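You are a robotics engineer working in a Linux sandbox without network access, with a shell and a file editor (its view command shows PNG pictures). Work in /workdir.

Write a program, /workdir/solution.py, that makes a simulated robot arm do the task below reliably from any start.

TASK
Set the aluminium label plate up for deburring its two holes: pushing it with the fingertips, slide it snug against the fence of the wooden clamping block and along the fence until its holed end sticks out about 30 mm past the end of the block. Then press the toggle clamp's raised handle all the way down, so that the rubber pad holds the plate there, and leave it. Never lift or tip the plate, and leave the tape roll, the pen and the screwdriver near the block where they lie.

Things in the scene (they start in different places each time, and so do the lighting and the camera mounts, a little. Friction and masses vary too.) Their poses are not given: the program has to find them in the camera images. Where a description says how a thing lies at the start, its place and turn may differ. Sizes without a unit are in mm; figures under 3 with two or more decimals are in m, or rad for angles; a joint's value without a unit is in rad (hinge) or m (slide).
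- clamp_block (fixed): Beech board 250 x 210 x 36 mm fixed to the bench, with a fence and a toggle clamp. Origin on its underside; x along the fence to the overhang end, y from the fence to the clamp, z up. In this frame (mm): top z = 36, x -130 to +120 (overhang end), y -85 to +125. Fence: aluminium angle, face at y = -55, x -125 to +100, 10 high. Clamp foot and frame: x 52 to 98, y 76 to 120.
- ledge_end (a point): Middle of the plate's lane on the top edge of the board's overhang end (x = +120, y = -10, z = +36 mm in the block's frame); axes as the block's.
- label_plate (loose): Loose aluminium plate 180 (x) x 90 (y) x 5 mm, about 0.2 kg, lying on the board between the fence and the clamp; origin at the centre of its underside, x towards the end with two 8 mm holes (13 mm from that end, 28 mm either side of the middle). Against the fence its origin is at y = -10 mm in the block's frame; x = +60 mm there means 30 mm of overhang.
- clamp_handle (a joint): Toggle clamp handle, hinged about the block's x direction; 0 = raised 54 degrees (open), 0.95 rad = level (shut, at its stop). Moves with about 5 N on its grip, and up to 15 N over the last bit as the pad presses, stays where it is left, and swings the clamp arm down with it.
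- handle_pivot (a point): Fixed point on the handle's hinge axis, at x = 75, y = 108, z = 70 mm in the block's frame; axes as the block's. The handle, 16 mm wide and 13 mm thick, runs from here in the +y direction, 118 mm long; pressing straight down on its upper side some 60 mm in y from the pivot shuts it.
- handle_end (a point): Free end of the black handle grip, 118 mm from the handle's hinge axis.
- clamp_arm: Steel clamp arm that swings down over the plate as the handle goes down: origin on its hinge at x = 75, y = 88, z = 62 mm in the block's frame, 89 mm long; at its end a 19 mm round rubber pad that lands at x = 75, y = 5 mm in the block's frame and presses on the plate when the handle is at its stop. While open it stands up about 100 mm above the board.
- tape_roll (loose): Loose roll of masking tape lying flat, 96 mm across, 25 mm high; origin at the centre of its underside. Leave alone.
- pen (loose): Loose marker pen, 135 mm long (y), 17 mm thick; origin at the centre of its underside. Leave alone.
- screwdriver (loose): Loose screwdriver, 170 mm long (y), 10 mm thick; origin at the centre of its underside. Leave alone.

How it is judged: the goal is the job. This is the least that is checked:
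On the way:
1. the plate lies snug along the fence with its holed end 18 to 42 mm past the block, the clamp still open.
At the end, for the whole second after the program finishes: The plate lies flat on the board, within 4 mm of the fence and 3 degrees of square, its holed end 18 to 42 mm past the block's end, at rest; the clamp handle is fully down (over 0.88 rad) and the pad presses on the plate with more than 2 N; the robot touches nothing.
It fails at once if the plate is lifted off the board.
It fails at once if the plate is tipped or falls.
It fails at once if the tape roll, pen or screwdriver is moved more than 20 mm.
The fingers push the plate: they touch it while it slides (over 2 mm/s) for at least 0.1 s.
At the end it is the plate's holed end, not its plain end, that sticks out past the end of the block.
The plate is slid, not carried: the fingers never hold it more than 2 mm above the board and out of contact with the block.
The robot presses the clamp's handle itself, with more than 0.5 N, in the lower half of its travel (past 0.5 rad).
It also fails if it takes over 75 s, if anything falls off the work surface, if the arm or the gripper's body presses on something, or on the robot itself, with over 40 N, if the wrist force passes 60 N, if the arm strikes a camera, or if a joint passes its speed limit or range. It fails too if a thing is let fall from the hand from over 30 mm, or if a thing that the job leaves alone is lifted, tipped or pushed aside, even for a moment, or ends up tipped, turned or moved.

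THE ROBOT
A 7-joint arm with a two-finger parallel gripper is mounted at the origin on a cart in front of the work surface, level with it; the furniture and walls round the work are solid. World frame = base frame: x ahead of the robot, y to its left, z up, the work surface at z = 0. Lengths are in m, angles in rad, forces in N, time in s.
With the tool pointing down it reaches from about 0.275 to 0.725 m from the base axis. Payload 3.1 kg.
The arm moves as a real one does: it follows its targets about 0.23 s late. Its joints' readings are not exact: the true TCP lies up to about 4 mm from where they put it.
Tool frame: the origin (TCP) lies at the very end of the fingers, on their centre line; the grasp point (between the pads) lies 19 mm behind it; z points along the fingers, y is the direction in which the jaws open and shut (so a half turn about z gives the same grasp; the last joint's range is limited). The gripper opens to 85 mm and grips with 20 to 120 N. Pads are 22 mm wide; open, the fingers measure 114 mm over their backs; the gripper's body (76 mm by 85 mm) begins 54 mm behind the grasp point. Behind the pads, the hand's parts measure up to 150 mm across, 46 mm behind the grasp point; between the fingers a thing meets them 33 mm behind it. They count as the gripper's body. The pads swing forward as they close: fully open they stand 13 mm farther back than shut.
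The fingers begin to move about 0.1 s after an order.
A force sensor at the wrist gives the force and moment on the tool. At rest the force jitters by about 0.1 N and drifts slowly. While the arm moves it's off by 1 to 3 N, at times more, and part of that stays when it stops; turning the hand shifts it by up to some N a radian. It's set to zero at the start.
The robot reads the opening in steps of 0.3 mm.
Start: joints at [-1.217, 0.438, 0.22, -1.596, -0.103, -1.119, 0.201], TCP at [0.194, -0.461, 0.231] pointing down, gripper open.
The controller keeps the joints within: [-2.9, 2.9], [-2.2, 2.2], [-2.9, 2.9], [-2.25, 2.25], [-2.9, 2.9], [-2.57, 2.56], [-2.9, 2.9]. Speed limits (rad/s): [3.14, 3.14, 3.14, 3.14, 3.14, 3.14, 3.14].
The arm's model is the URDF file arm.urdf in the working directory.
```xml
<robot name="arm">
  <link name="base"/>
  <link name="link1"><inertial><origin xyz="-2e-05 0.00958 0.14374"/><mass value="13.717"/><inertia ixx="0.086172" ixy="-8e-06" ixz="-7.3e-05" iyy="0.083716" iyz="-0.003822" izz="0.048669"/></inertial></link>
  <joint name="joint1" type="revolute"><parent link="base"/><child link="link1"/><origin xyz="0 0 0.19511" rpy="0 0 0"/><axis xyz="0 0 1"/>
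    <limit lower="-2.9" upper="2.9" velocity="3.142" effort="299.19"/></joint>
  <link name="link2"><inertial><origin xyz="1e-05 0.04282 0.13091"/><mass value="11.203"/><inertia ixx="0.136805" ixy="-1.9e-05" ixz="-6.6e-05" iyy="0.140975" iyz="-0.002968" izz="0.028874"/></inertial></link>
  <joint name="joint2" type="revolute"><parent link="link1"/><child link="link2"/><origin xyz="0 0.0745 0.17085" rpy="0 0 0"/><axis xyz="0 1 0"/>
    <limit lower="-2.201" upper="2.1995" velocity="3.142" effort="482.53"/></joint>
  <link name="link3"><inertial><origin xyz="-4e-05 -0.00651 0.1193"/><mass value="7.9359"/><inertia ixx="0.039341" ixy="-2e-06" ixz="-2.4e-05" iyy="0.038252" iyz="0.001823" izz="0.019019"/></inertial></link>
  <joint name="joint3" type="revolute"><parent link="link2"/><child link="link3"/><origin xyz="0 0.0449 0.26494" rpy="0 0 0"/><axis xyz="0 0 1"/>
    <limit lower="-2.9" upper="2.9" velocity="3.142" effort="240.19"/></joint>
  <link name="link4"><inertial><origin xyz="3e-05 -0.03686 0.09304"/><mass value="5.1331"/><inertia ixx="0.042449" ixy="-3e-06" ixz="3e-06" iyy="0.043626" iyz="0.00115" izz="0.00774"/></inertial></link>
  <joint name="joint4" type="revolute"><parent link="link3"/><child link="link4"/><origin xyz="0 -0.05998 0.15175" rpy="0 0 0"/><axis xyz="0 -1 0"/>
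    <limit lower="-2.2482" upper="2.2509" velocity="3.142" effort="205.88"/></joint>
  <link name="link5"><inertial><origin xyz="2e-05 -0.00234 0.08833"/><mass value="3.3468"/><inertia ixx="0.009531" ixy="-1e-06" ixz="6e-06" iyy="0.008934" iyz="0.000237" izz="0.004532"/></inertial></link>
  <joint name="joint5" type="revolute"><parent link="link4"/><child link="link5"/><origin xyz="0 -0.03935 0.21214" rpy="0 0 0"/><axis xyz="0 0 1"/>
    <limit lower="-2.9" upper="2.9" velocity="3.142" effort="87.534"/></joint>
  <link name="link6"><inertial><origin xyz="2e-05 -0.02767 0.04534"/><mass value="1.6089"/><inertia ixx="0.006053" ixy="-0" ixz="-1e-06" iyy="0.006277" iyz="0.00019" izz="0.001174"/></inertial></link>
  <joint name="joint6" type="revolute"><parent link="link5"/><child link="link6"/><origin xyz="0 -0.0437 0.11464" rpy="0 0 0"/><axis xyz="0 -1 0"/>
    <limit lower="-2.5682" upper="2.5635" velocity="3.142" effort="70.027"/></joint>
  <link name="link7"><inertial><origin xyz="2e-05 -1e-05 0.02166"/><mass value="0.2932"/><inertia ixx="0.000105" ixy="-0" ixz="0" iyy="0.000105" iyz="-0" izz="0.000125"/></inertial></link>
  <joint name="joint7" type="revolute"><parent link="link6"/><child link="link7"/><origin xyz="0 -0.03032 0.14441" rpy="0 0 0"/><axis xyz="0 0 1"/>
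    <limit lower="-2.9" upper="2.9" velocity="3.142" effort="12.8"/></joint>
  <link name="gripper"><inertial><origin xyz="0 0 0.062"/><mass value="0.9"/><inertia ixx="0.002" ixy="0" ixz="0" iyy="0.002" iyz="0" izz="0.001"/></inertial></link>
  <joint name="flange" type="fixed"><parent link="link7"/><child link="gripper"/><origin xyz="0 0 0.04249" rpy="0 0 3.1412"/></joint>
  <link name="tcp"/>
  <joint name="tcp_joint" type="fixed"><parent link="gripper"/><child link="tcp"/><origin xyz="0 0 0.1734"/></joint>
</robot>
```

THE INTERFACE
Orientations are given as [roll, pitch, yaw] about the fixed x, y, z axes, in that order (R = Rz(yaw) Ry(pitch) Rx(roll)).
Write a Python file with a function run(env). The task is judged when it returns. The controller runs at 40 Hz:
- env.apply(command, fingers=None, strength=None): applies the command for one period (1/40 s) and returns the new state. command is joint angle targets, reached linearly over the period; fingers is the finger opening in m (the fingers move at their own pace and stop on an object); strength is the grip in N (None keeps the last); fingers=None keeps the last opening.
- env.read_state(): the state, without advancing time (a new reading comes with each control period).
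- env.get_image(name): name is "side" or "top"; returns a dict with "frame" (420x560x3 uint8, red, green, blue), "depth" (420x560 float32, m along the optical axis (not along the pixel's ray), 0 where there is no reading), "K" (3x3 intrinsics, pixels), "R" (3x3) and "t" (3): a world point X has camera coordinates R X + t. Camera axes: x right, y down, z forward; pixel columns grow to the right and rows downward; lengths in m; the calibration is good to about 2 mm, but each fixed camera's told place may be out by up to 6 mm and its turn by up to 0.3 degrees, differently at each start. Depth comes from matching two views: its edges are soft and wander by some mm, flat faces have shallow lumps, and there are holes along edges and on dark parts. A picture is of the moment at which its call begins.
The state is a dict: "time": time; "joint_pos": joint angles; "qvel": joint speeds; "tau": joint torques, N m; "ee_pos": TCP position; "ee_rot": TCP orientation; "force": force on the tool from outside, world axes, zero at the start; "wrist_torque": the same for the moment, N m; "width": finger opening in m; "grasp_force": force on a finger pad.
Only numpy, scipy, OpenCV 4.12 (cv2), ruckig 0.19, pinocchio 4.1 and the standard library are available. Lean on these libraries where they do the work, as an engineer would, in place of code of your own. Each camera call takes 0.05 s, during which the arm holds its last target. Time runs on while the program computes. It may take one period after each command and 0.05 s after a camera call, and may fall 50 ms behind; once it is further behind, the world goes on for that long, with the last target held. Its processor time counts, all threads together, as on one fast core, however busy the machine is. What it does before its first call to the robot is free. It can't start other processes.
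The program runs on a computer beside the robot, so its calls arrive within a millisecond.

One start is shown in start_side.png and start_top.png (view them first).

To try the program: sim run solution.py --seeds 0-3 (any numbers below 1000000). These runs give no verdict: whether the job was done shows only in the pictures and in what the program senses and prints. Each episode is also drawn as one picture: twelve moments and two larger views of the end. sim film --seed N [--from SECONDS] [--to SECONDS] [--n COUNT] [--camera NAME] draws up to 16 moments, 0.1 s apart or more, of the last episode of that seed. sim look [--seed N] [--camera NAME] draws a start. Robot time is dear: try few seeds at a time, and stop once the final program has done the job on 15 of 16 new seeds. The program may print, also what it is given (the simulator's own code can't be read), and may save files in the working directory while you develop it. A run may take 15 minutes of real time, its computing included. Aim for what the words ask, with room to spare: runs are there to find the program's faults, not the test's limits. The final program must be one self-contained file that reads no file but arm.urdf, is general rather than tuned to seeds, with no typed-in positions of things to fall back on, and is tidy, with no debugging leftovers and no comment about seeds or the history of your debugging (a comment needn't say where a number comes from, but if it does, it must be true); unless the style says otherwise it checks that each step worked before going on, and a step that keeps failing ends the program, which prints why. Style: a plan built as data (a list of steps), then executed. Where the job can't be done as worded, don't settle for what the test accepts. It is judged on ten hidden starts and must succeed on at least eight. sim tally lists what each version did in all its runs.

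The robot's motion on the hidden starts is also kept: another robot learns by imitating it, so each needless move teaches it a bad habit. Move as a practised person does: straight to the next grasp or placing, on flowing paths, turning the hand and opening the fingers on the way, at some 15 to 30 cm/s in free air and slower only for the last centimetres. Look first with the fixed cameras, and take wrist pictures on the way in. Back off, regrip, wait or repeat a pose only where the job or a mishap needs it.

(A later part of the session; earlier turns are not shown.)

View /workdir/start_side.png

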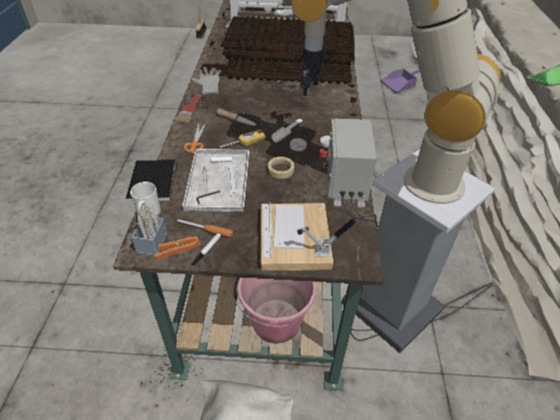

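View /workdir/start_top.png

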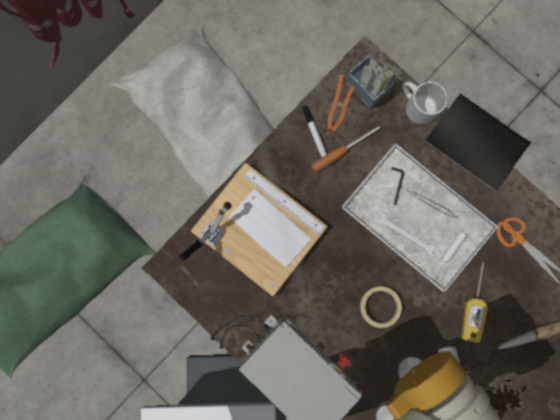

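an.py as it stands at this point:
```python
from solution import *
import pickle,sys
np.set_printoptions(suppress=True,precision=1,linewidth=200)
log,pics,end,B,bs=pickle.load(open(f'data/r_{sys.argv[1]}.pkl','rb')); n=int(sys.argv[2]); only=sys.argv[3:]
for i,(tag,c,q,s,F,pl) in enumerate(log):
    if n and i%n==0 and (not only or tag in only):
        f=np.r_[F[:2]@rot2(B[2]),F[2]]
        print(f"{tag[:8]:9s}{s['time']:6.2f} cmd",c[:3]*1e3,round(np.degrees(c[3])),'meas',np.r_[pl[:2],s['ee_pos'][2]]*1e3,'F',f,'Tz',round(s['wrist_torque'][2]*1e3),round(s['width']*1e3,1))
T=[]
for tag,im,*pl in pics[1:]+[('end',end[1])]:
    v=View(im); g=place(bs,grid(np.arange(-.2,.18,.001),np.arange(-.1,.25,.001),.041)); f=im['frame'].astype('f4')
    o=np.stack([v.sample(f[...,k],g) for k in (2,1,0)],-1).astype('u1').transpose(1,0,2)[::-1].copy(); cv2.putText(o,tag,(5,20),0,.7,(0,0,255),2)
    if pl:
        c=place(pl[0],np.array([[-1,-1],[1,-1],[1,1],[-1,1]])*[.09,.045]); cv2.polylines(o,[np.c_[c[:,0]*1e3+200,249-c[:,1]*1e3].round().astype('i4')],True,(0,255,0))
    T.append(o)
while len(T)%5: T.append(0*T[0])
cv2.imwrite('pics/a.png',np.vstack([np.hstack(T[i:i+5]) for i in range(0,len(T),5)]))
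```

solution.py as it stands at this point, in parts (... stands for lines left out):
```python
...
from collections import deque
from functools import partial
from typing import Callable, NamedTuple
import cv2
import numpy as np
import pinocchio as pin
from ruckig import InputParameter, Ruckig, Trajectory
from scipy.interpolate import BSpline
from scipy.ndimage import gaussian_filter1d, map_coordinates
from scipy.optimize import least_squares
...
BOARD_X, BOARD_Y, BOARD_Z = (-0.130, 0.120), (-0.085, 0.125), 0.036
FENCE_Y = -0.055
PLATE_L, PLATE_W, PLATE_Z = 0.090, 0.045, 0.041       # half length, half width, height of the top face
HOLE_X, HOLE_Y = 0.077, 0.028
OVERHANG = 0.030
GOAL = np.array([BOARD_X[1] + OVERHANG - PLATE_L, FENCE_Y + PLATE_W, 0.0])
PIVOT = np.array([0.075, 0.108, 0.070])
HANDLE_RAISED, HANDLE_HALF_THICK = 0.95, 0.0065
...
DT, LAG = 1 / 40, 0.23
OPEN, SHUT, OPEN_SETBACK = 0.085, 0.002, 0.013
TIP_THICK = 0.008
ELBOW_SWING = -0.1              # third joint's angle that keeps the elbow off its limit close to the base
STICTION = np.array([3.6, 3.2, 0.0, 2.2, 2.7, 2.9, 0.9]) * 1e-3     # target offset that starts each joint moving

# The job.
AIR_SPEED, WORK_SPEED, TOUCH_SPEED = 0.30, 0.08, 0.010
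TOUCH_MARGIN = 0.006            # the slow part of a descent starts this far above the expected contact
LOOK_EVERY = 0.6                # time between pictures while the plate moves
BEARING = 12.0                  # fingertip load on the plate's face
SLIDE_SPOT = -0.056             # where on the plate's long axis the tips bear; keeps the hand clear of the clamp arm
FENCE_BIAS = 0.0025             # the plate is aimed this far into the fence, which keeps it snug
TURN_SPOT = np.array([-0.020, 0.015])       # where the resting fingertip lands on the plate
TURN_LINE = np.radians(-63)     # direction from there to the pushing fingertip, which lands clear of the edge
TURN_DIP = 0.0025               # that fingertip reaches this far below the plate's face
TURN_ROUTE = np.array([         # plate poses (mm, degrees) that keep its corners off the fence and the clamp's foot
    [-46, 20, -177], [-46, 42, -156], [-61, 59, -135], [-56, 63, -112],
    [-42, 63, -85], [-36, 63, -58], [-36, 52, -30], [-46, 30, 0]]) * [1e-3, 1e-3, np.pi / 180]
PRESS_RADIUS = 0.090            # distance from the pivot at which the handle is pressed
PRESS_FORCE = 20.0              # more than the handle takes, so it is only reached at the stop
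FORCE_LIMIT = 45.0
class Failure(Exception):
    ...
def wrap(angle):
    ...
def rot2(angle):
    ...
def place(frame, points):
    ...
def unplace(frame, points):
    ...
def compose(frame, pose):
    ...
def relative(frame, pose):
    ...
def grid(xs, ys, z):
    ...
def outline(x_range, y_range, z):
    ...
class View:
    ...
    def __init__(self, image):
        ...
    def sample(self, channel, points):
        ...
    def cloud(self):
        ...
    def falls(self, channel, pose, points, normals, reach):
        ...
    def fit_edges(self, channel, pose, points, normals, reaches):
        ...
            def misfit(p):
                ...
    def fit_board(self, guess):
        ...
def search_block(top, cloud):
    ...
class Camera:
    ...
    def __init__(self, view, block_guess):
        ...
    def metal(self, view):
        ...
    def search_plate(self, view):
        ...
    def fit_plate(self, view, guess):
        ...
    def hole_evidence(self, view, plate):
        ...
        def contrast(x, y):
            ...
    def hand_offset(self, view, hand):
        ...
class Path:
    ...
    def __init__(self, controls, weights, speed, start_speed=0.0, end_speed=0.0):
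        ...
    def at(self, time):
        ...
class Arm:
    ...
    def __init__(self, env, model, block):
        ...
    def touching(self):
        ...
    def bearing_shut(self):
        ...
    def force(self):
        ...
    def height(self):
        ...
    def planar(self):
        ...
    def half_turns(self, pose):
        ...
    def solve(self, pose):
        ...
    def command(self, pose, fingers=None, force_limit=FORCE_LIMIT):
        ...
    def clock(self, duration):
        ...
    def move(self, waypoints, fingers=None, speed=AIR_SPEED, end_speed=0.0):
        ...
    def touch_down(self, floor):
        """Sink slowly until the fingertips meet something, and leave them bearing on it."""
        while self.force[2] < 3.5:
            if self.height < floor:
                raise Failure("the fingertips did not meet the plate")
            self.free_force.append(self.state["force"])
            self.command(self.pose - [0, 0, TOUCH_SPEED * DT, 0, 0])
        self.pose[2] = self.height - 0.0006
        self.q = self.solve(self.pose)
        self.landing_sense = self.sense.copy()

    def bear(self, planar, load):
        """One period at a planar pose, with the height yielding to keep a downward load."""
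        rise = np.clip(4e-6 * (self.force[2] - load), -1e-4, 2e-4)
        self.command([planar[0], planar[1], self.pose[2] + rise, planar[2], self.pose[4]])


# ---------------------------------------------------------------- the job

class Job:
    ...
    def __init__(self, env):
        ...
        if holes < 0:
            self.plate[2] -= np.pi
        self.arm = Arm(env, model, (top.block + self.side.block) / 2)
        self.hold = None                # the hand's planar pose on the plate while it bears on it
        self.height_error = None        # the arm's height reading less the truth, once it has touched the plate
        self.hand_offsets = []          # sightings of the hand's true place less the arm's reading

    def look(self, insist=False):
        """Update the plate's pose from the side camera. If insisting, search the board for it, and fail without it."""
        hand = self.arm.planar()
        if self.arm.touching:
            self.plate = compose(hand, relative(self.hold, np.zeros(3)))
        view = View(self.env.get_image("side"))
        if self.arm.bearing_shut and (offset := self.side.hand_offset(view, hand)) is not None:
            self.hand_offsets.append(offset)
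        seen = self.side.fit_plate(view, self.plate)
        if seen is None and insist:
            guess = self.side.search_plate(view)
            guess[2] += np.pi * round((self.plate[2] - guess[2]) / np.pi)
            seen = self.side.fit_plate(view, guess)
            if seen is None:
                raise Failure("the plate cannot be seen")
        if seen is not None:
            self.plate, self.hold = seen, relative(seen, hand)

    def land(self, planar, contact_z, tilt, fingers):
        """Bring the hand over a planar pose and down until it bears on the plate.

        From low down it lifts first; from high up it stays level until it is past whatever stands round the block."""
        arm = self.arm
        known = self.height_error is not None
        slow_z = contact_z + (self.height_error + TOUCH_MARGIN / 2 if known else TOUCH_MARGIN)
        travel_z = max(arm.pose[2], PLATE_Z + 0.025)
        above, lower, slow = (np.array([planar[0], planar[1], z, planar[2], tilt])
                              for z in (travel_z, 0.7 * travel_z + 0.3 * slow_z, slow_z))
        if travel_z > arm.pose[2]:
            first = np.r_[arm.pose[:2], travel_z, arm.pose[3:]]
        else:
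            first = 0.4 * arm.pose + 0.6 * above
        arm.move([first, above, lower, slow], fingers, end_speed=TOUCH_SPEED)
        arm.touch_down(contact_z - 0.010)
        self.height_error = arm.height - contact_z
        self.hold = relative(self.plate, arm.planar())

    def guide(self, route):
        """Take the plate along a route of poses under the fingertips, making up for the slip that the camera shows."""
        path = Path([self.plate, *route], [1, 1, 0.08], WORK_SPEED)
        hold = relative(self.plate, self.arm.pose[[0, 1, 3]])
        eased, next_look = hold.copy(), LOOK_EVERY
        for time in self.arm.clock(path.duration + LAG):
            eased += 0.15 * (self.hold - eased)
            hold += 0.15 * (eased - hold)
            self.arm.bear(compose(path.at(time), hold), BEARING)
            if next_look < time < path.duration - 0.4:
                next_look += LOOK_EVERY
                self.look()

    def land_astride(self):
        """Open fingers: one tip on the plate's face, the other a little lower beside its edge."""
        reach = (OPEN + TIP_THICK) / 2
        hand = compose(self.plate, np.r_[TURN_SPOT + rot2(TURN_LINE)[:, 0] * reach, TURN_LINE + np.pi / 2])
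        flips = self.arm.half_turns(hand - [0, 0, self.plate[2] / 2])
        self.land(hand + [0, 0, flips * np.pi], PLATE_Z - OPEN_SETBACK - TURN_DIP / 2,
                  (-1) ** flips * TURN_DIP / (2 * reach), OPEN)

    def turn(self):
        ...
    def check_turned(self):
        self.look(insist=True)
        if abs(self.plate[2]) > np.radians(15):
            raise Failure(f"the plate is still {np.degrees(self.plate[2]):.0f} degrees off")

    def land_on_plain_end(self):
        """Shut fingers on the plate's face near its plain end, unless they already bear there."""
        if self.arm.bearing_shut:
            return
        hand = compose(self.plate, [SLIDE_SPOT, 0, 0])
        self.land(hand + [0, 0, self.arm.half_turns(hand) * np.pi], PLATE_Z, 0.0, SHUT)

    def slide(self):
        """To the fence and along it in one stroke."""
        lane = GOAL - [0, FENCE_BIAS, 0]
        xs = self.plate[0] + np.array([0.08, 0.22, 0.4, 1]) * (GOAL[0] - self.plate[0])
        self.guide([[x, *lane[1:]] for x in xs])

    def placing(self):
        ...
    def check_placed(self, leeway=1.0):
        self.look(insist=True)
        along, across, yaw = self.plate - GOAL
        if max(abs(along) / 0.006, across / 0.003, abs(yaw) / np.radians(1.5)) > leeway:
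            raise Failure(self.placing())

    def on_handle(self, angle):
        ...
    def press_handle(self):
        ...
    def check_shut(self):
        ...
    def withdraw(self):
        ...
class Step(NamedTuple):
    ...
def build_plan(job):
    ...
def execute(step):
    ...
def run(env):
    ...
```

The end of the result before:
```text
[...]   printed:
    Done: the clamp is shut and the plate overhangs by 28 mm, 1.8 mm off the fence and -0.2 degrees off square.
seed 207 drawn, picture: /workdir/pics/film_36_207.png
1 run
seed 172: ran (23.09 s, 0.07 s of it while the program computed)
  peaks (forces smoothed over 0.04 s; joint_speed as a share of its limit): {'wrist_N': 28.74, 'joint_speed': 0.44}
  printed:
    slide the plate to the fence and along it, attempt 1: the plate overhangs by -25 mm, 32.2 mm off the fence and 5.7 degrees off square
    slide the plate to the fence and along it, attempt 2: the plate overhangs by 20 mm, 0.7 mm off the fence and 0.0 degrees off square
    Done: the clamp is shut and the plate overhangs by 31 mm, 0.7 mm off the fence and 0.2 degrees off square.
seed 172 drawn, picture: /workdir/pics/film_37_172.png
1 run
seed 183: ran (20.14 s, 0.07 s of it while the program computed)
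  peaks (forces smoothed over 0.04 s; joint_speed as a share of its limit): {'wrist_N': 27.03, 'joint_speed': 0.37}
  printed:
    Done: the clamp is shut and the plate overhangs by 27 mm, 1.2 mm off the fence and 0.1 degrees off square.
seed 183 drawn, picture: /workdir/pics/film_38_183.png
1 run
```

```bash
cd /workdir; cat solution.py dbg_tail.py > dbg.py; rm data/r_*; sim run dbg.py --seeds 172 | tee o.txt; h=$(ls data/r_* | sed 's/.*r_//;s/.pkl//'); python an.py $h 3 land_on_plain_end slide | head -75; mv data/r_$h.pkl data/r_172.pkl
```

View /workdir/pics/a.png

```text
seed 172: ran (23.24 s, 0.12 s of it while the program computed)
  peaks (forces smoothed over 0.04 s; joint_speed as a share of its limit): {'wrist_N': 28.74, 'joint_speed': 0.44}
  printed:
      look turn t=4.74 True [  -0.9   12.3 -179. ] vs guess [ 2.6  0.  -0.8]
      look turn t=5.37 True [ -38.8   26.2 -169.3] vs guess [ 1.2 -1.  -1.3]
      look turn t=5.97 True [ -51.6   49.7 -149.8] vs guess [ 1.4 -0.7 -8.8]
      look turn t=6.57 True [ -50.8   56.4 -119.4] vs guess [ 0.8 -4.5 -8.2]
      look turn t=7.17 True [-33.9  57.9 -79.4] vs guess [ 4.9 -2.8 -1.3]
      look turn t=7.77 True [-31.1  49.9 -41.5] vs guess [ 4.  -5.5  0.3]
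      look check_turned t=8.92 True [-40.5  26.   -0.5] vs guess [ 5.8 -4.5 -0.1]
      look slide t=11.34 True [-41.1  22.7   2.7] vs guess [-1.3  3.   3.2]
      look slide t=11.94 False [-15.7 -11.    1.4] vs guess [0. 0. 0.]
      look slide t=12.54 False [ 34.2 -11.3   0.7] vs guess [0. 0. 0.]
      look check_placed t=13.27 True [ 5.1 22.2  5.7] vs guess [-56.9  33.5   5.1]
    slide the plate to the fence and along it, attempt 1: the plate overhangs by -25 mm, 32.2 mm off the fence and 5.7 degrees off square
      look slide t=13.94 True [ 8.7 16.6  4.3] vs guess [-0.1  0.6 -0.5]
      look slide t=14.54 True [30.6 -9.3 -0.3] vs guess [-0.1  0.8 -0.7]
      look check_placed t=15.29 True [50.3 -9.3  0. ] vs guess [-10.5   2.7  -0.3]
    slide the plate to the fence and along it, attempt 2: the plate overhangs by 20 mm, 0.7 mm off the fence and 0.0 degrees off square
      look check_placed t=16.39 True [61.3 -9.6  0.1] vs guess [ 1.4  0.4 -0.5]
      look check_placed t=21.74 True [61.3 -9.3  0.2] vs guess [0.  0.3 0.1]
    Done: the clamp is shut and the plate overhangs by 31 mm, 0.7 mm off the fence and 0.2 degrees off square.
      land_astride: 4.0s Fz -2..9 Fxy<3;  turn: 4.5s Fz 6..22 Fxy<5;  land_on_plain_end: 1.8s Fz -12..14 Fxy<4;  slide: 5.3s Fz -1..28 Fxy<13;  press_handle: 3.9s Fz -7..20 Fxy<6;  withdraw: 1.4s Fz -27..26 Fxy<9;
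      c009a4 (np.float64(-1.3), np.float64(0.1))
seed 172 drawn, picture: /workdir/pics/film_39_172.png
1 run
land_on_   9.02 cmd [-45.   -1.6  25.1] 47 meas [-45.6  -1.1  25.3] F [ 3.7  0.5 10.4] Tz -280 85.0
land_on_   9.09 cmd [-45.   -1.6  25.9] 47 meas [-45.6  -1.2  25.3] F [2.  0.1 4.9] Tz -277 85.0
land_on_   9.17 cmd [-45.   -1.6  28.6] 47 meas [-45.6  -1.2  25.3] F [-0.   0.1 -0. ] Tz -285 85.0
land_on_   9.24 cmd [-45.5  -1.3  34.3] 47 meas [-45.6  -1.2  25.3] F [-0. -0.  0.] Tz -280 85.0
land_on_   9.32 cmd [-47.1  -0.5  42.7] 45 meas [-45.9  -1.   25.4] F [ 0.3 -3.2 -6.6] Tz -116 85.0
land_on_   9.39 cmd [-50.8   1.6  51.7] 42 meas [-47.3   0.7  27.3] F [ -1.6   0.6 -10.1] Tz -82 85.0
land_on_   9.47 cmd [-56.6   4.7  58.6] 37 meas [-46.7  -0.1  34.6] F [-0.4 -1.2  1.9] Tz -73 85.0
land_on_   9.54 cmd [-63.6   8.5  62.7] 30 meas [-47.4   0.8  42.8] F [-1.  -0.9  0.4] Tz -83 82.6
land_on_   9.62 cmd [-71.1  12.7  64.5] 23 meas [-50.9   3.   50. ] F [-0.9 -1.2 -0.7] Tz -82 72.8
land_on_   9.69 cmd [-78.6  16.7  64.7] 16 meas [-57.4   7.2  55.7] F [-1.   1.2  1.9] Tz -89 62.3
land_on_   9.77 cmd [-85.5  20.5  63.9] 10 meas [-64.4  11.2  59.4] F [-0.7 -1.1  0.6] Tz -81 51.3
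land_on_   9.84 cmd [-91.4  23.7  62.1] 4 meas [-71.2  14.6  61.5] F [-0.1  1.1  0.3] Tz -82 39.6
land_on_   9.92 cmd [-95.5  25.9  57.2] 0 meas [-78.2  18.4  62.2] F [-0.3  0.1  0.3] Tz -69 27.6
land_on_   9.99 cmd [-96.4  26.4  49.8] 0 meas [-84.5  21.6  61.5] F [-0.8 -0.9 -0.1] Tz -76 15.7
land_on_  10.07 cmd [-96.5  26.5  45.3] 0 meas [-89.4  23.9  58.7] F [-0.8 -0.6 -0.4] Tz -72 4.3
land_on_  10.14 cmd [-96.5  26.5  43.1] 0 meas [-91.8  24.8  56. ] F [ 0.2  0.4 -0.2] Tz -79 2.1
land_on_  10.22 cmd [-96.5  26.5  42.1] 0 meas [-92.6  25.3  52.4] F [-0.1  0.1 -1.3] Tz -63 2.1
land_on_  10.29 cmd [-96.5  26.5  41.6] 0 meas [-93.7  25.7  48.9] F [-0.1 -0.8  0.7] Tz -78 2.1
land_on_  10.37 cmd [-96.5  26.5  40.8] 0 meas [-94.8  26.1  45.8] F [-0.1  0.3 -0.1] Tz -65 2.1
land_on_  10.44 cmd [-96.5  26.5  40.1] 0 meas [-95.5  26.1  43.9] F [0.2 0.1 0. ] Tz -73 2.1
land_on_  10.52 cmd [-96.5  26.5  39.3] 0 meas [-95.9  26.1  42.6] F [-0.  -0.1  0.5] Tz -73 2.1
land_on_  10.59 cmd [-96.5  26.5  38.6] 0 meas [-96.2  26.1  41.5] F [-0.  -0.1  0.2] Tz -67 2.1
land_on_  10.67 cmd [-96.5  26.5  37.8] 0 meas [-96.4  26.1  40.5] F [-0.4 -0.1 -0.6] Tz -63 2.1
land_on_  10.74 cmd [-96.5  26.5  37.1] 0 meas [-96.5  26.1  39.7] F [ 1.4  1.7 13.7] Tz -66 2.1
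slide     10.82 cmd [-96.5  26.4  39.1] 0 meas [-96.5  26.   39.6] F [-0.   5.  27.6] Tz -68 2.1
slide     10.89 cmd [-96.4  26.   39.3] 0 meas [-96.5  26.   39.6] F [ 0.1  5.1 27.1] Tz -47 2.1
slide     10.97 cmd [-96.2  24.9  39.5] 0 meas [-96.5  26.   39.6] F [ 0.4  5.3 27.3] Tz -61 2.1
slide     11.04 cmd [-95.8  23.1  39.6] 0 meas [-96.5  26.   39.6] F [ 0.7  5.4 27.4] Tz -68 2.1
slide     11.12 cmd [-95.2  20.2  39.8] 0 meas [-96.5  26.   39.6] F [ 2.6  7.  24.2] Tz -42 2.1
slide     11.19 cmd [-94.3  16.4  39.9] 0 meas [-96.6  25.1  39.7] F [0.3 2.6 7.8] Tz -26 2.1
slide     11.27 cmd [-93.1  11.7  39.9] 0 meas [-96.4  23.   39.7] F [0.3 2.1 3.8] Tz -48 2.1
slide     11.34 cmd [-91.5   6.4  39.7] 0 meas [-95.8  19.9  39.7] F [-0.1  1.6  0.9] Tz -63 2.1
slide     11.47 cmd [-87.8  -2.9  39.6] 0 meas [-93.5  11.8  40.1] F [-0.6 -0.8 -0.1] Tz -64 2.1
slide     11.54 cmd [-84.5  -8.1  39.5] -1 meas [-92.    7.1  40.2] F [ 0.7  1.2 -0.1] Tz -63 2.1
slide     11.62 cmd [-79.6 -11.9  39.3] -1 meas [-89.9   1.4  40.2] F [ 0.4  0.  -0.7] Tz -71 2.1
slide     11.69 cmd [-73.6 -12.8  39.2] -2 meas [-86.9  -4.2  40.2] F [-0.7 -0.3 -0.7] Tz -46 2.1
slide     11.77 cmd [-67.4 -12.8  39. ] -2 meas [-82.3  -8.1  40. ] F [-1.2  0.6 -0.4] Tz -56 2.1
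slide     11.84 cmd [-61.3 -12.8  38.9] -3 meas [-78.5 -11.6  40. ] F [-1.2 -0.9 -0.3] Tz -77 2.1
slide     11.92 cmd [-55.2 -12.8  38.7] -3 meas [-72.8 -12.6  39.8] F [-0.9 -0.2  0.2] Tz -69 2.1
slide     12.04 cmd [-45.2 -12.8  38.6] -3 meas [-61.8 -12.6  39.7] F [-0.6  0.8 -0.3] Tz -77 2.1
slide     12.12 cmd [-39.2 -12.8  38.4] -3 meas [-55.9 -12.3  39.7] F [0.3 1.3 0.5] Tz -61 2.1
slide     12.19 cmd [-33.1 -12.8  38.3] -3 meas [-49.4 -12.   39.6] F [ 0.5  0.3 -0.3] Tz -73 2.1
slide     12.27 cmd [-27.1 -12.8  38.1] -3 meas [-42.7 -12.   39.5] F [-0.1  0.3  0.2] Tz -74 2.1
slide     12.34 cmd [-21.1 -12.8  38. ] -3 meas [-36.9 -11.9  39.5] F [-2.5  0.9  2.6] Tz -48 2.1
slide     12.42 cmd [-15.2 -12.8  37.9] -3 meas [-30.7 -12.   39.4] F [-2.1 -0.1  5.2] Tz -38 2.1
slide     12.49 cmd [ -9.7 -12.8  37.8] -3 meas [-24.6 -12.1  39.4] F [-2.7 -0.5  6.6] Tz -29 2.1
slide     12.62 cmd [ -2.2 -12.8  37.8] -3 meas [-14.8 -12.2  39.4] F [-2.4  0.5  8.8] Tz -16 2.1
slide     12.69 cmd [  1.  -12.8  37.7] -3 meas [ -9.7 -12.3  39.4] F [-1.6  0.2  8.8] Tz -19 2.1
slide     12.77 cmd [  3.3 -12.8  37.7] -3 meas [ -5.3 -12.2  39.3] F [-3.   0.1 10.6] Tz -22 2.1
slide     12.84 cmd [  4.5 -12.8  37.7] -3 meas [ -0.9 -12.2  39.3] F [-2.8 -0.2 10. ] Tz -20 2.1
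slide     12.92 cmd [  5.1 -12.8  37.7] -3 meas [  2.3 -12.2  39.3] F [-3.5  0.3 10.8] Tz -22 2.1
slide     12.99 cmd [  5.2 -12.8  37.6] -3 meas [  4.5 -12.2  39.3] F [-3.6 -0.2 10.6] Tz -24 2.1
slide     13.07 cmd [  5.2 -12.8  37.6] -3 meas [  5.9 -12.2  39.3] F [-3.2 -0.5 11.4] Tz -25 2.1
slide     13.14 cmd [  5.2 -12.8  37.6] -3 meas [  6.7 -12.2  39.3] F [-3.4 -0.3 11.7] Tz -22 2.1
slide     13.22 cmd [  5.2 -12.8  37.6] -3 meas [  7.  -12.2  39.3] F [-3.2 -0.1 11.3] Tz -19 2.1
slide     13.34 cmd [  5.3 -12.8  37.6] -3 meas [  7.3 -12.2  39.3] F [-3.2 -0.1 11.5] Tz -23 2.1
slide     13.42 cmd [  5.5 -12.8  37.6] -3 meas [  7.4 -12.2  39.3] F [-3.5 -0.1 11.5] Tz -18 2.1
slide     13.49 cmd [  5.9 -13.2  37.6] -3 meas [  7.5 -12.2  39.3] F [-3.5 -0.2 11.4] Tz -24 2.1
slide     13.57 cmd [  6.3 -14.3  37.6] -3 meas [  7.6 -12.2  39.3] F [-3.4 -0.2 11.8] Tz -10 2.1
slide     13.64 cmd [  6.6 -16.4  37.6] -3 meas [  7.8 -12.3  39.3] F [-3.8  0.6 12.5] Tz -14 2.1
slide     13.72 cmd [  7.  -19.4  37.6] -4 meas [  8.3 -12.4  39.3] F [-3.7  1.7 13.7] Tz -16 2.1
slide     13.79 cmd [  7.3 -23.4  37.6] -5 meas [  9.2 -13.1  39.3] F [-2.1  3.5 14.7] Tz -8 2.1
slide     13.87 cmd [  7.8 -28.2  37.6] -5 meas [  9.9 -15.2  39.3] F [-0.5  3.9 13.5] Tz -31 2.1
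slide     13.94 cmd [  8.4 -33.6  37.6] -6 meas [ 10.4 -18.4  39.3] F [ 0.   3.9 12.3] Tz -54 2.1
slide     14.07 cmd [ 10.5 -42.9  37.7] -8 meas [ 11.  -25.4  39.2] F [-0.4  3.6 12.3] Tz -55 2.1
slide     14.14 cmd [ 14.3 -47.   37.7] -8 meas [ 11.5 -29.7  39.2] F [-0.4  5.  13.3] Tz -30 2.1
slide     14.22 cmd [ 20.4 -47.2  37.7] -8 meas [ 12.6 -35.2  39.2] F [-0.9  3.  11.5] Tz -42 2.1
slide     14.29 cmd [ 26.4 -47.3  37.7] -8 meas [ 15.1 -39.6  39.2] F [-4.   1.3 13.4] Tz -15 2.1
slide     14.37 cmd [ 32.5 -47.4  37.7] -8 meas [ 19.8 -42.   39.2] F [-1.6  2.4 13.3] Tz -26 2.1
slide     14.44 cmd [ 38.4 -47.4  37.7] -8 meas [ 23.1 -44.4  39.2] F [-3.9  2.  13.8] Tz -107 2.1
slide     14.52 cmd [ 44.  -47.5  37.7] -8 meas [ 28.1 -45.1  39.1] F [-5.9  3.3 15.6] Tz -109 2.1
slide     14.64 cmd [ 51.6 -47.5  37.8] -8 meas [ 37.6 -45.1  39.1] F [-5.1  4.2 16.3] Tz -127 2.1
slide     14.72 cmd [ 54.9 -47.7  37.8] -8 meas [ 42.6 -45.2  39.1] F [-5.4  4.7 15.9] Tz -113 2.1
slide     14.79 cmd [ 57.3 -47.8  37.9] -8 meas [ 45.7 -46.4  39.2] F [-11.1  -5.7  12.2] Tz 325 2.1
slide     14.87 cmd [ 58.7 -48.   37.8] -7 meas [ 51.4 -48.   39.2] F [-6.4 -8.9  7. ] Tz 92 2.1
Exception ignored on flushing sys.stdout:
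BrokenPipeError: [Errno 32] Broken pipe
```

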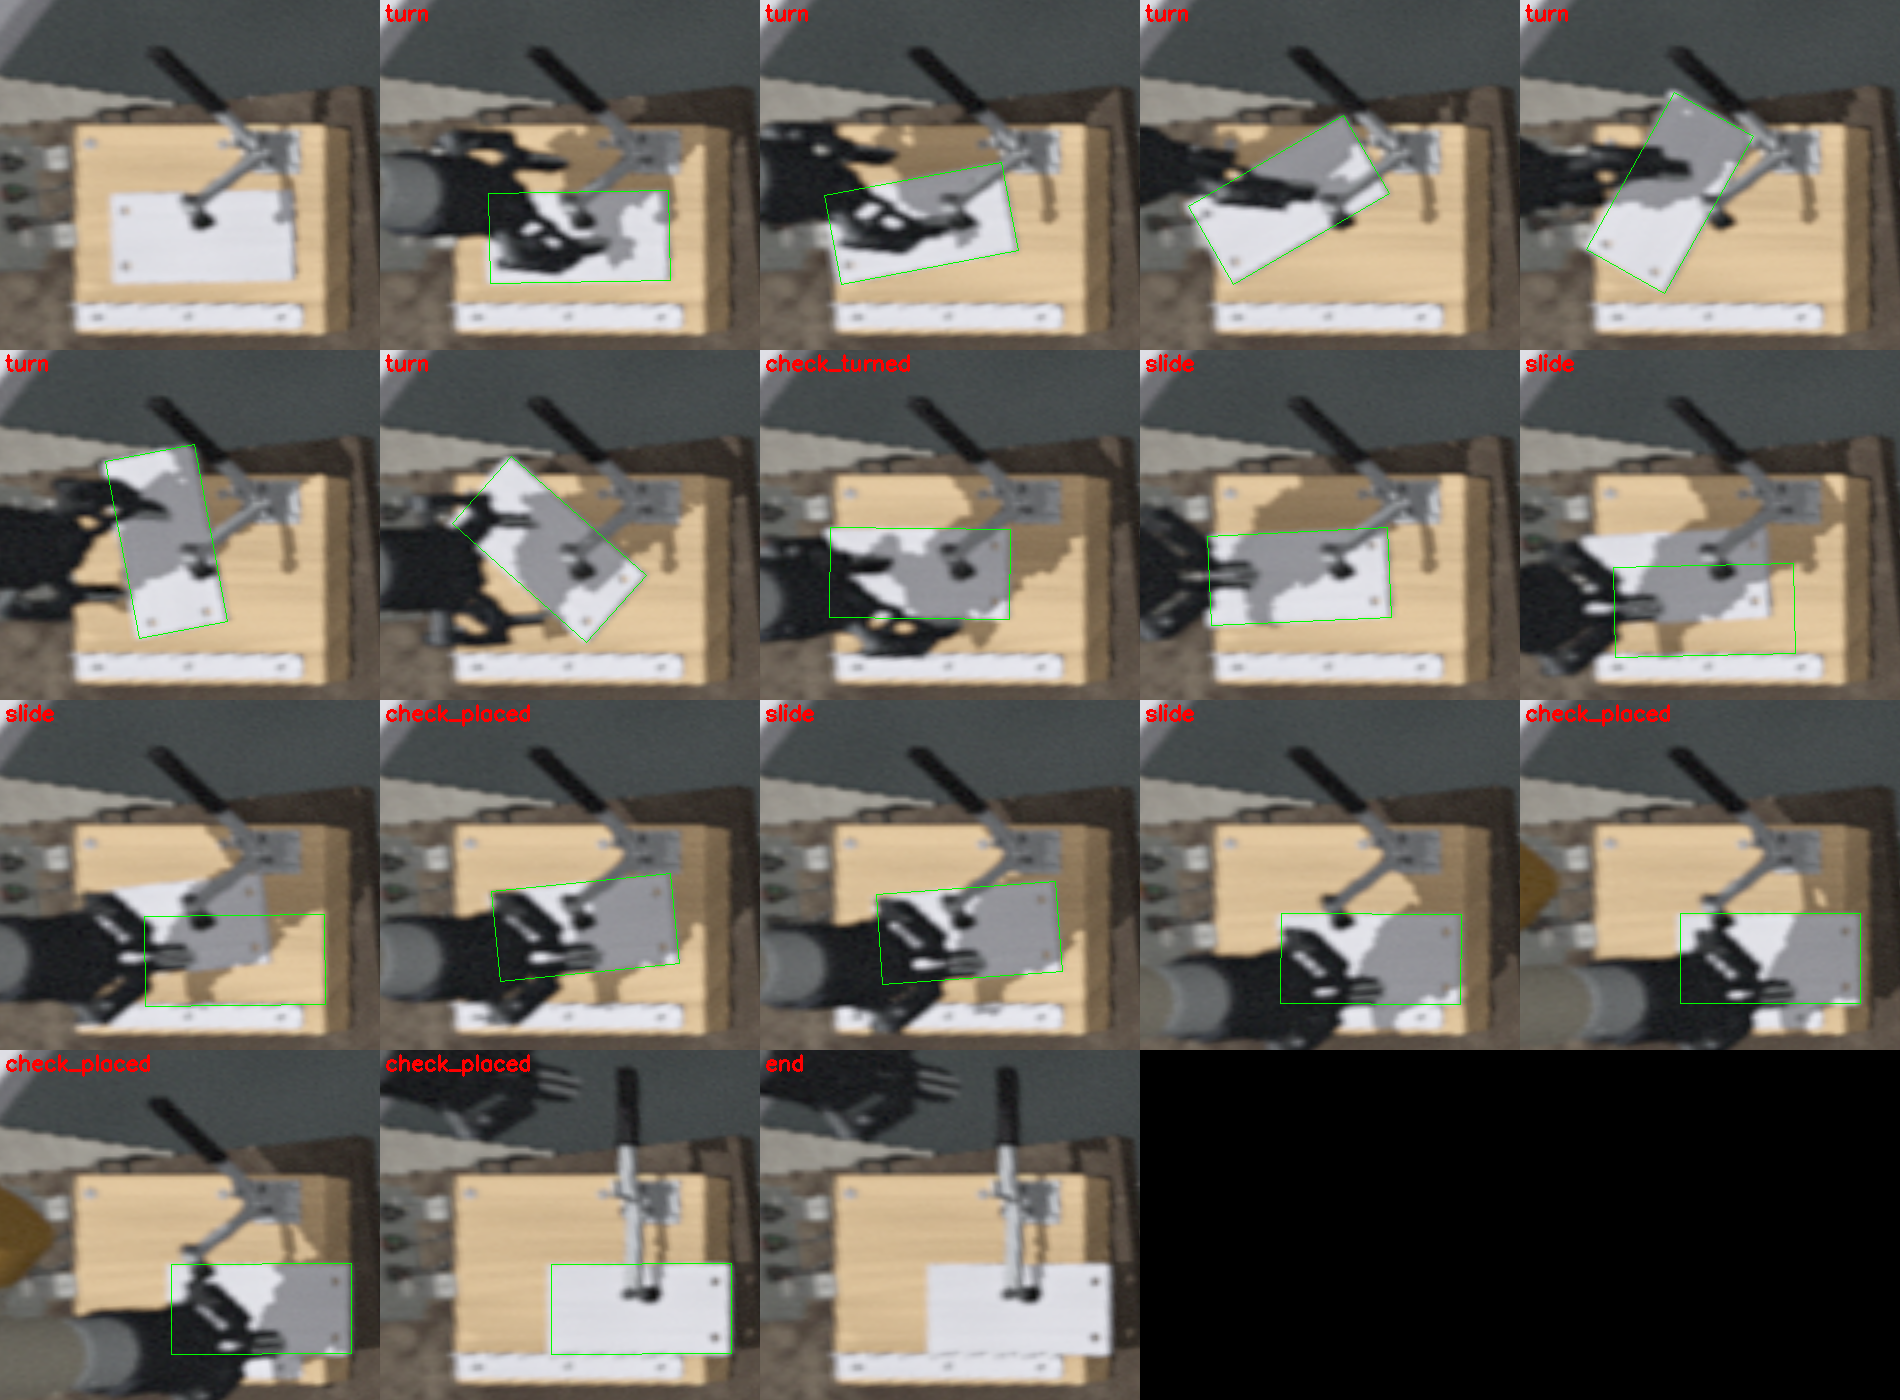

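```bash
cd /workdir; python - <<'E'
s=open('solution.py').read()
def rep(a,b):
    global s
    assert s.count(a)==1,a
    s=s.replace(a,b)
rep('''        """One period at a planar pose, with the height yielding to keep a downward load."""
        rise = np.clip(4e-6 * (self.force[2] - load), -1e-4, 2e-4)
''','''        """One period at a planar pose, with the height yielding to keep a downward load.

        It sinks readily but rises gently, and not while friction holds shoulder and elbow: the load can't fall then."""
        excess = self.force[2] - load
        moving = np.abs(self.state["qvel"][[1, 3]]).max() > 0.025
        rise = excess * (8e-6 if excess < 0 else 3e-6 * moving)
''')
rep("self.height - 0.0006","self.height - 0.0008")
a=s.index("    def look(self"); b=s.index("    def land(self")
s=s[:a]+'''    def look(self, insist=True):
        """Update the plate's pose from the side camera, searching the board if it is not where it should be."""
        hand = self.arm.planar()
        if self.arm.touching:
            self.plate = compose(hand, relative(self.hold, np.zeros(3)))
        view = View(self.env.get_image("side"))
        if self.arm.bearing_shut and (offset := self.side.hand_offset(view, hand)) is not None:
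            self.hand_offsets.append(offset)
        seen = self.side.fit_plate(view, self.plate)
        if seen is None:
            guess = self.side.search_plate(view)
            guess[2] += np.pi * round((self.plate[2] - guess[2]) / np.pi)
            seen = self.side.fit_plate(view, guess)
        if seen is not None:
            self.plate, self.hold = seen, relative(seen, hand)
        elif insist:
            raise Failure("the plate cannot be seen")

'''+s[b:]
s=s.replace("self.look(insist=True)","self.look()")
a=s.index("    def guide(self"); b=s.index("    def land_astride")
s=s[:a]+'''    def guide(self, route, slip_limit):
        """Take the plate along a route of poses under the fingertips, making up for the slip that the camera shows.

        The stroke slows whenever the fingertips' load fades."""
        arm = self.arm
        path = Path([self.plate, *route], [1, 1, 0.08], WORK_SPEED)
        hold = relative(self.plate, arm.pose[[0, 1, 3]])
        eased, spot = hold.copy(), self.hold[:2].copy()
        pace, progress, before, next_look = 1.0, 0.0, 0.0, LOOK_EVERY
        for time in arm.clock(path.duration + 4.0):
            pace += 0.3 * (np.clip(arm.force[2] / 3 - 1, 0, 1) - pace)
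            progress, before = progress + pace * (time - before), time
            eased += 0.15 * (self.hold - eased)
            hold += 0.15 * (eased - hold)
            arm.bear(compose(path.at(progress), hold), BEARING)
            if progress > path.duration + LAG:
                return
            if next_look < progress < path.duration - 0.2:
                next_look += LOOK_EVERY
                self.look(insist=False)
                if np.linalg.norm(self.hold[:2] - spot) > slip_limit:
                    raise Failure("the fingertips slipped on the plate")
        raise Failure("the fingertips lost the plate")

'''+s[b:]
rep("-0.01)])","-0.01)], slip_limit=0.05)")
rep(" for x in xs])"," for x in xs], slip_limit=0.015)")
rep("        if self.arm.bearing_shut:\n            return","        if self.arm.bearing_shut and np.linalg.norm(self.hold[:2] - [SLIDE_SPOT, 0]) < 0.010:\n            return")
rep("BEARING = 12.0 ","BEARING = 13.0 ")
open('solution.py','w').write(s)
s=open('dbg_tail.py').read().replace("insist=False","insist=True")
open('dbg_tail.py','w').write(s)
E
awk 'length>120' solution.py; cat solution.py dbg_tail.py > dbg.py; rm data/r_*; sim run dbg.py --seeds 172;  python an.py c009a4 4 slide; rm data/r_*; sim run dbg.py --seeds 126; h=$(ls data/r_* | sed 's/.*r_//;s/.pkl//'); python an.py $h 4 slide
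```

View /workdir/pics/a.png

```text
seed 172: ran (20.0 s)
  peaks (forces smoothed over 0.04 s; joint_speed as a share of its limit): {'wrist_N': 29.93, 'joint_speed': 0.45}
  printed:
      look turn t=4.67 True [  -0.6   11.8 -179. ] vs guess [ 2.3  0.  -0.8]
      look turn t=5.30 True [ -38.4   25.5 -169.1] vs guess [ 1.1 -0.9 -1.1]
      look turn t=5.90 True [ -51.2   49.  -148.6] vs guess [ 1.4 -0.6 -7.7]
      look turn t=6.50 True [ -50.9   56.6 -119.6] vs guess [ 0.5 -3.9 -8.8]
      look turn t=7.10 True [-33.4  57.9 -80.3] vs guess [ 5.4 -2.7 -2.1]
      look turn t=7.70 True [-30.6  50.  -41.8] vs guess [ 4.2 -5.5  0.4]
      look turn t=8.30 True [-36.5  32.6 -10.6] vs guess [ 4.2 -4.2 -0.2]
      look check_turned t=8.85 True [-41.3  26.7  -0.4] vs guess [ 1.2 -1.2  0.1]
      look slide t=11.30 True [-42.5  21.1   1.8] vs guess [-2.3  1.7  2.3]
      look slide t=11.90 True [-20.5  -8.2   0.5] vs guess [-1.2  1.2 -0.1]
      look slide t=12.50 True [28.3 -9.4 -0.2] vs guess [ 0.3  0.2 -0. ]
      look check_placed t=13.22 True [55.8 -9.5  0.1] vs guess [-0.1 -0.1  0.3]
      look check_placed t=18.55 True [55.9 -9.2  0. ] vs guess [ 0.1  0.3 -0.1]
    Done: the clamp is shut and the plate overhangs by 26 mm, 0.8 mm off the fence and 0.0 degrees off square.
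      land_astride: 4.0s Fz -3..8 Fxy<3;  turn: 4.4s Fz 9..25 Fxy<7;  land_on_plain_end: 1.8s Fz -18..18 Fxy<6;  slide: 2.4s Fz 12..29 Fxy<11;  press_handle: 3.9s Fz -14..21 Fxy<10;  withdraw: 1.4s Fz -29..26 Fxy<9;
      c009a4 (np.float64(-1.3), np.float64(0.1))
seed 172 drawn, picture: /workdir/pics/film_40_172.png
1 run
slide     10.72 cmd [-97.3  27.1  38.9] 0 meas [-97.3  26.8  39.6] F [ 0.9  3.7 20.5] Tz -60 2.1
slide     10.82 cmd [-97.2  26.6  38.9] 0 meas [-97.3  26.8  39.6] F [ 0.   4.9 28.2] Tz -53 2.1
slide     10.93 cmd [-97.   25.1  38.9] 0 meas [-97.3  26.8  39.6] F [ 0.3  5.  28.2] Tz -58 2.1
slide     11.03 cmd [-96.3  22.   38.9] 0 meas [-97.4  26.7  39.6] F [ 1.8  7.3 28.9] Tz -48 2.1
slide     11.12 cmd [-95.2  17.1  38.9] 0 meas [-97.4  25.6  39.6] F [ 0.2  6.1 22. ] Tz 3 2.1
slide     11.22 cmd [-93.5  10.7  39. ] 0 meas [-97.   22.9  39.6] F [-0.5  5.4 23.2] Tz 63 2.1
slide     11.38 cmd [-89.7  -0.4  39.1] 0 meas [-95.3  15.4  39.6] F [-0.9  5.1 19.1] Tz 38 2.1
slide     11.47 cmd [-85.5  -7.4  39.2] -1 meas [-93.8   9.7  39.6] F [-2.   3.5 17.7] Tz 20 2.1
slide     11.57 cmd [-78.7 -12.1  39.2] -1 meas [-91.2   2.6  39.6] F [-1.9  3.9 15.9] Tz 35 2.1
slide     11.68 cmd [-70.3 -12.5  39.3] -1 meas [-86.6  -4.   39.5] F [-4.1  2.4 15.3] Tz 26 2.1
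slide     11.78 cmd [-62.  -12.4  39.3] -2 meas [-81.4  -7.4  39.5] F [-4.7  9.  22.8] Tz -177 2.1
slide     11.88 cmd [-53.8 -12.4  39.4] -2 meas [-75.2  -9.3  39.5] F [-5.9  6.2 21.9] Tz -186 2.1
slide     12.03 cmd [-41.5 -12.5  39.5] -2 meas [-63.3 -10.4  39.4] F [-6.3  6.7 20.1] Tz -124 2.1
slide     12.12 cmd [-33.2 -12.8  39.6] -2 meas [-55.9 -10.4  39.4] F [-6.5  6.4 19.4] Tz -105 2.1
slide     12.22 cmd [-24.9 -13.1  39.7] -2 meas [-47.1 -10.5  39.4] F [-6.4  6.2 17.7] Tz -102 2.1
slide     12.32 cmd [-16.7 -13.3  39.7] -2 meas [-38.8 -10.5  39.4] F [-7.   6.9 18.8] Tz -100 2.1
slide     12.43 cmd [ -8.9 -13.4  39.8] -2 meas [-30.6 -10.6  39.4] F [-7.7  6.7 19.5] Tz -83 2.1
slide     12.57 cmd [  0.3 -13.5  39.9] -2 meas [-18.7 -10.6  39.3] F [-6.5  8.  20.1] Tz -93 2.1
slide     12.68 cmd [  4.2 -13.6  40. ] -2 meas [-12.1 -10.6  39.3] F [-6.1  8.5 19.1] Tz -87 2.1
slide     12.78 cmd [  6.4 -13.7  40. ] -2 meas [ -6.1 -10.7  39.3] F [-6.1  8.4 18.4] Tz -87 2.1
slide     12.88 cmd [  7.1 -13.8  40.1] -2 meas [ -1.6 -10.7  39.3] F [-6.4  8.5 17.5] Tz -86 2.1
slide     12.97 cmd [  7.2 -13.8  40.1] -2 meas [  1.  -10.7  39.3] F [-6.6  8.2 17.1] Tz -90 2.1
slide     13.07 cmd [  7.2 -13.8  40.2] -2 meas [  2.4 -10.7  39.3] F [-6.3  8.3 16.2] Tz -83 2.1
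slide     13.18 cmd [  7.1 -13.9  40.2] -2 meas [  2.9 -10.7  39.3] F [-5.9  8.4 14.8] Tz -81 2.1
seed 126: ran (13.21 s, 0.08 s of it while the program computed)
  peaks (forces smoothed over 0.04 s; joint_speed as a share of its limit): {'wrist_N': 28.7, 'joint_speed': 0.24}
  printed:
      look slide t=4.58 True [-17.   27.7 -18.6] vs guess [1.7 0.4 0.2]
      look slide t=5.16 True [-10.7  -5.2  -2.6] vs guess [-1.2  0.8  0.3]
      look slide t=5.78 True [29.8 -9.3 -0.1] vs guess [-1.5  0.1 -0. ]
      look check_placed t=6.43 True [55.  -9.2  0. ] vs guess [0.7 0.1 0.1]
      look check_placed t=11.76 True [52.8 -9.1  0.1] vs guess [-2.2  0.1  0.1]
    Done: the clamp is shut and the plate overhangs by 23 mm, 0.9 mm off the fence and 0.1 degrees off square.
      land_on_plain_end: 3.8s Fz -3..6 Fxy<4;  slide: 2.3s Fz 8..21 Fxy<14;  press_handle: 3.9s Fz -17..21 Fxy<13;  withdraw: 1.4s Fz -28..26 Fxy<9;
      651f80 (np.float64(-1.8), np.float64(0.5))
seed 126 drawn, picture: /workdir/pics/film_41_126.png
1 run
slide      4.01 cmd [-71.   54.5  38.3] -22 meas [-70.8  54.3  39.1] F [ 1.   3.  13.4] Tz 6 2.1
slide      4.11 cmd [-71.   54.   38.3] -22 meas [-70.8  54.3  39.1] F [ 1.9  3.6 16.2] Tz 14 2.1
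slide      4.21 cmd [-71.   52.3  38.3] -22 meas [-70.9  54.3  39.1] F [ 1.9  3.5 16.3] Tz 12 2.1
slide      4.31 cmd [-71.   48.5  38.3] -20 meas [-70.9  54.3  39.1] F [ 1.8  5.5 19.8] Tz -33 2.1
slide      4.41 cmd [-71.   42.7  38.4] -18 meas [-71.   52.9  39.1] F [-0.1  4.6 14.7] Tz -15 2.1
slide      4.51 cmd [-70.9  34.9  38.4] -16 meas [-71.4  49.2  39.1] F [ 0.7  4.4 17.1] Tz 53 2.1
slide      4.66 cmd [-70.2  21.1  38.4] -11 meas [-71.6  40.4  39.1] F [ 0.2  4.7 15.2] Tz 78 2.1
slide      4.76 cmd [-69.5  11.4  38.5] -8 meas [-71.5  33.3  39.1] F [-0.2  4.4 15. ] Tz 57 2.1
slide      4.86 cmd [-68.2   1.8  38.5] -5 meas [-71.2  24.2  39. ] F [-1.2  4.1 14.5] Tz 73 2.1
slide      4.96 cmd [-65.7  -7.4  38.5] -2 meas [-70.6  14.3  39. ] F [-1.3  4.2 15.6] Tz 75 2.1
slide      5.06 cmd [-59.8 -13.   38.5] 0 meas [-69.6   4.8  39. ] F [-1.2  4.6 15. ] Tz 78 2.1
slide      5.16 cmd [-51.9 -13.1  38.5] 0 meas [-66.8  -3.8  38.9] F [-2.5  2.7 14.7] Tz 76 2.1
slide      5.31 cmd [-39.8 -13.2  38.6] 0 meas [-61.8 -10.3  38.9] F [-6.7  5.9 18.8] Tz 55 2.1
slide      5.41 cmd [-31.5 -13.3  38.6] 0 meas [-55.8 -10.4  38.9] F [-7.9  8.5 19.3] Tz -14 2.1
slide      5.51 cmd [-23.3 -13.4  38.7] 0 meas [-47.3 -10.4  38.9] F [-7.9  9.6 20.3] Tz -45 2.1
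slide      5.61 cmd [-15.4 -13.5  38.8] 0 meas [-39.1 -10.4  38.8] F [-8.1 10.3 20.2] Tz -43 2.1
slide      5.71 cmd [ -8.3 -13.6  38.9] 0 meas [-30.8 -10.4  38.8] F [-7.9 11.3 19.2] Tz -45 2.1
slide      5.86 cmd [ -0.6 -13.6  39. ] 0 meas [-19.2 -10.5  38.8] F [-7.8 11.1 20.2] Tz -42 2.1
slide      5.96 cmd [  2.6 -13.6  39. ] 0 meas [-13.  -10.5  38.8] F [-7.8 10.7 19.4] Tz -41 2.1
slide      6.06 cmd [  4.2 -13.7  39.1] 0 meas [ -7.9 -10.5  38.8] F [-7.9 11.3 18.5] Tz -38 2.1
slide      6.16 cmd [  4.8 -13.7  39.2] 0 meas [ -4.1 -10.5  38.8] F [-7.4 11.  18.7] Tz -37 2.1
slide      6.26 cmd [  5.  -13.7  39.2] 0 meas [ -1.9 -10.5  38.8] F [-8.1 10.9 18.4] Tz -32 2.1
slide      6.36 cmd [  5.2 -13.7  39.3] 0 meas [ -0.8 -10.5  38.8] F [-7.6 10.6 17.5] Tz -34 2.1
```

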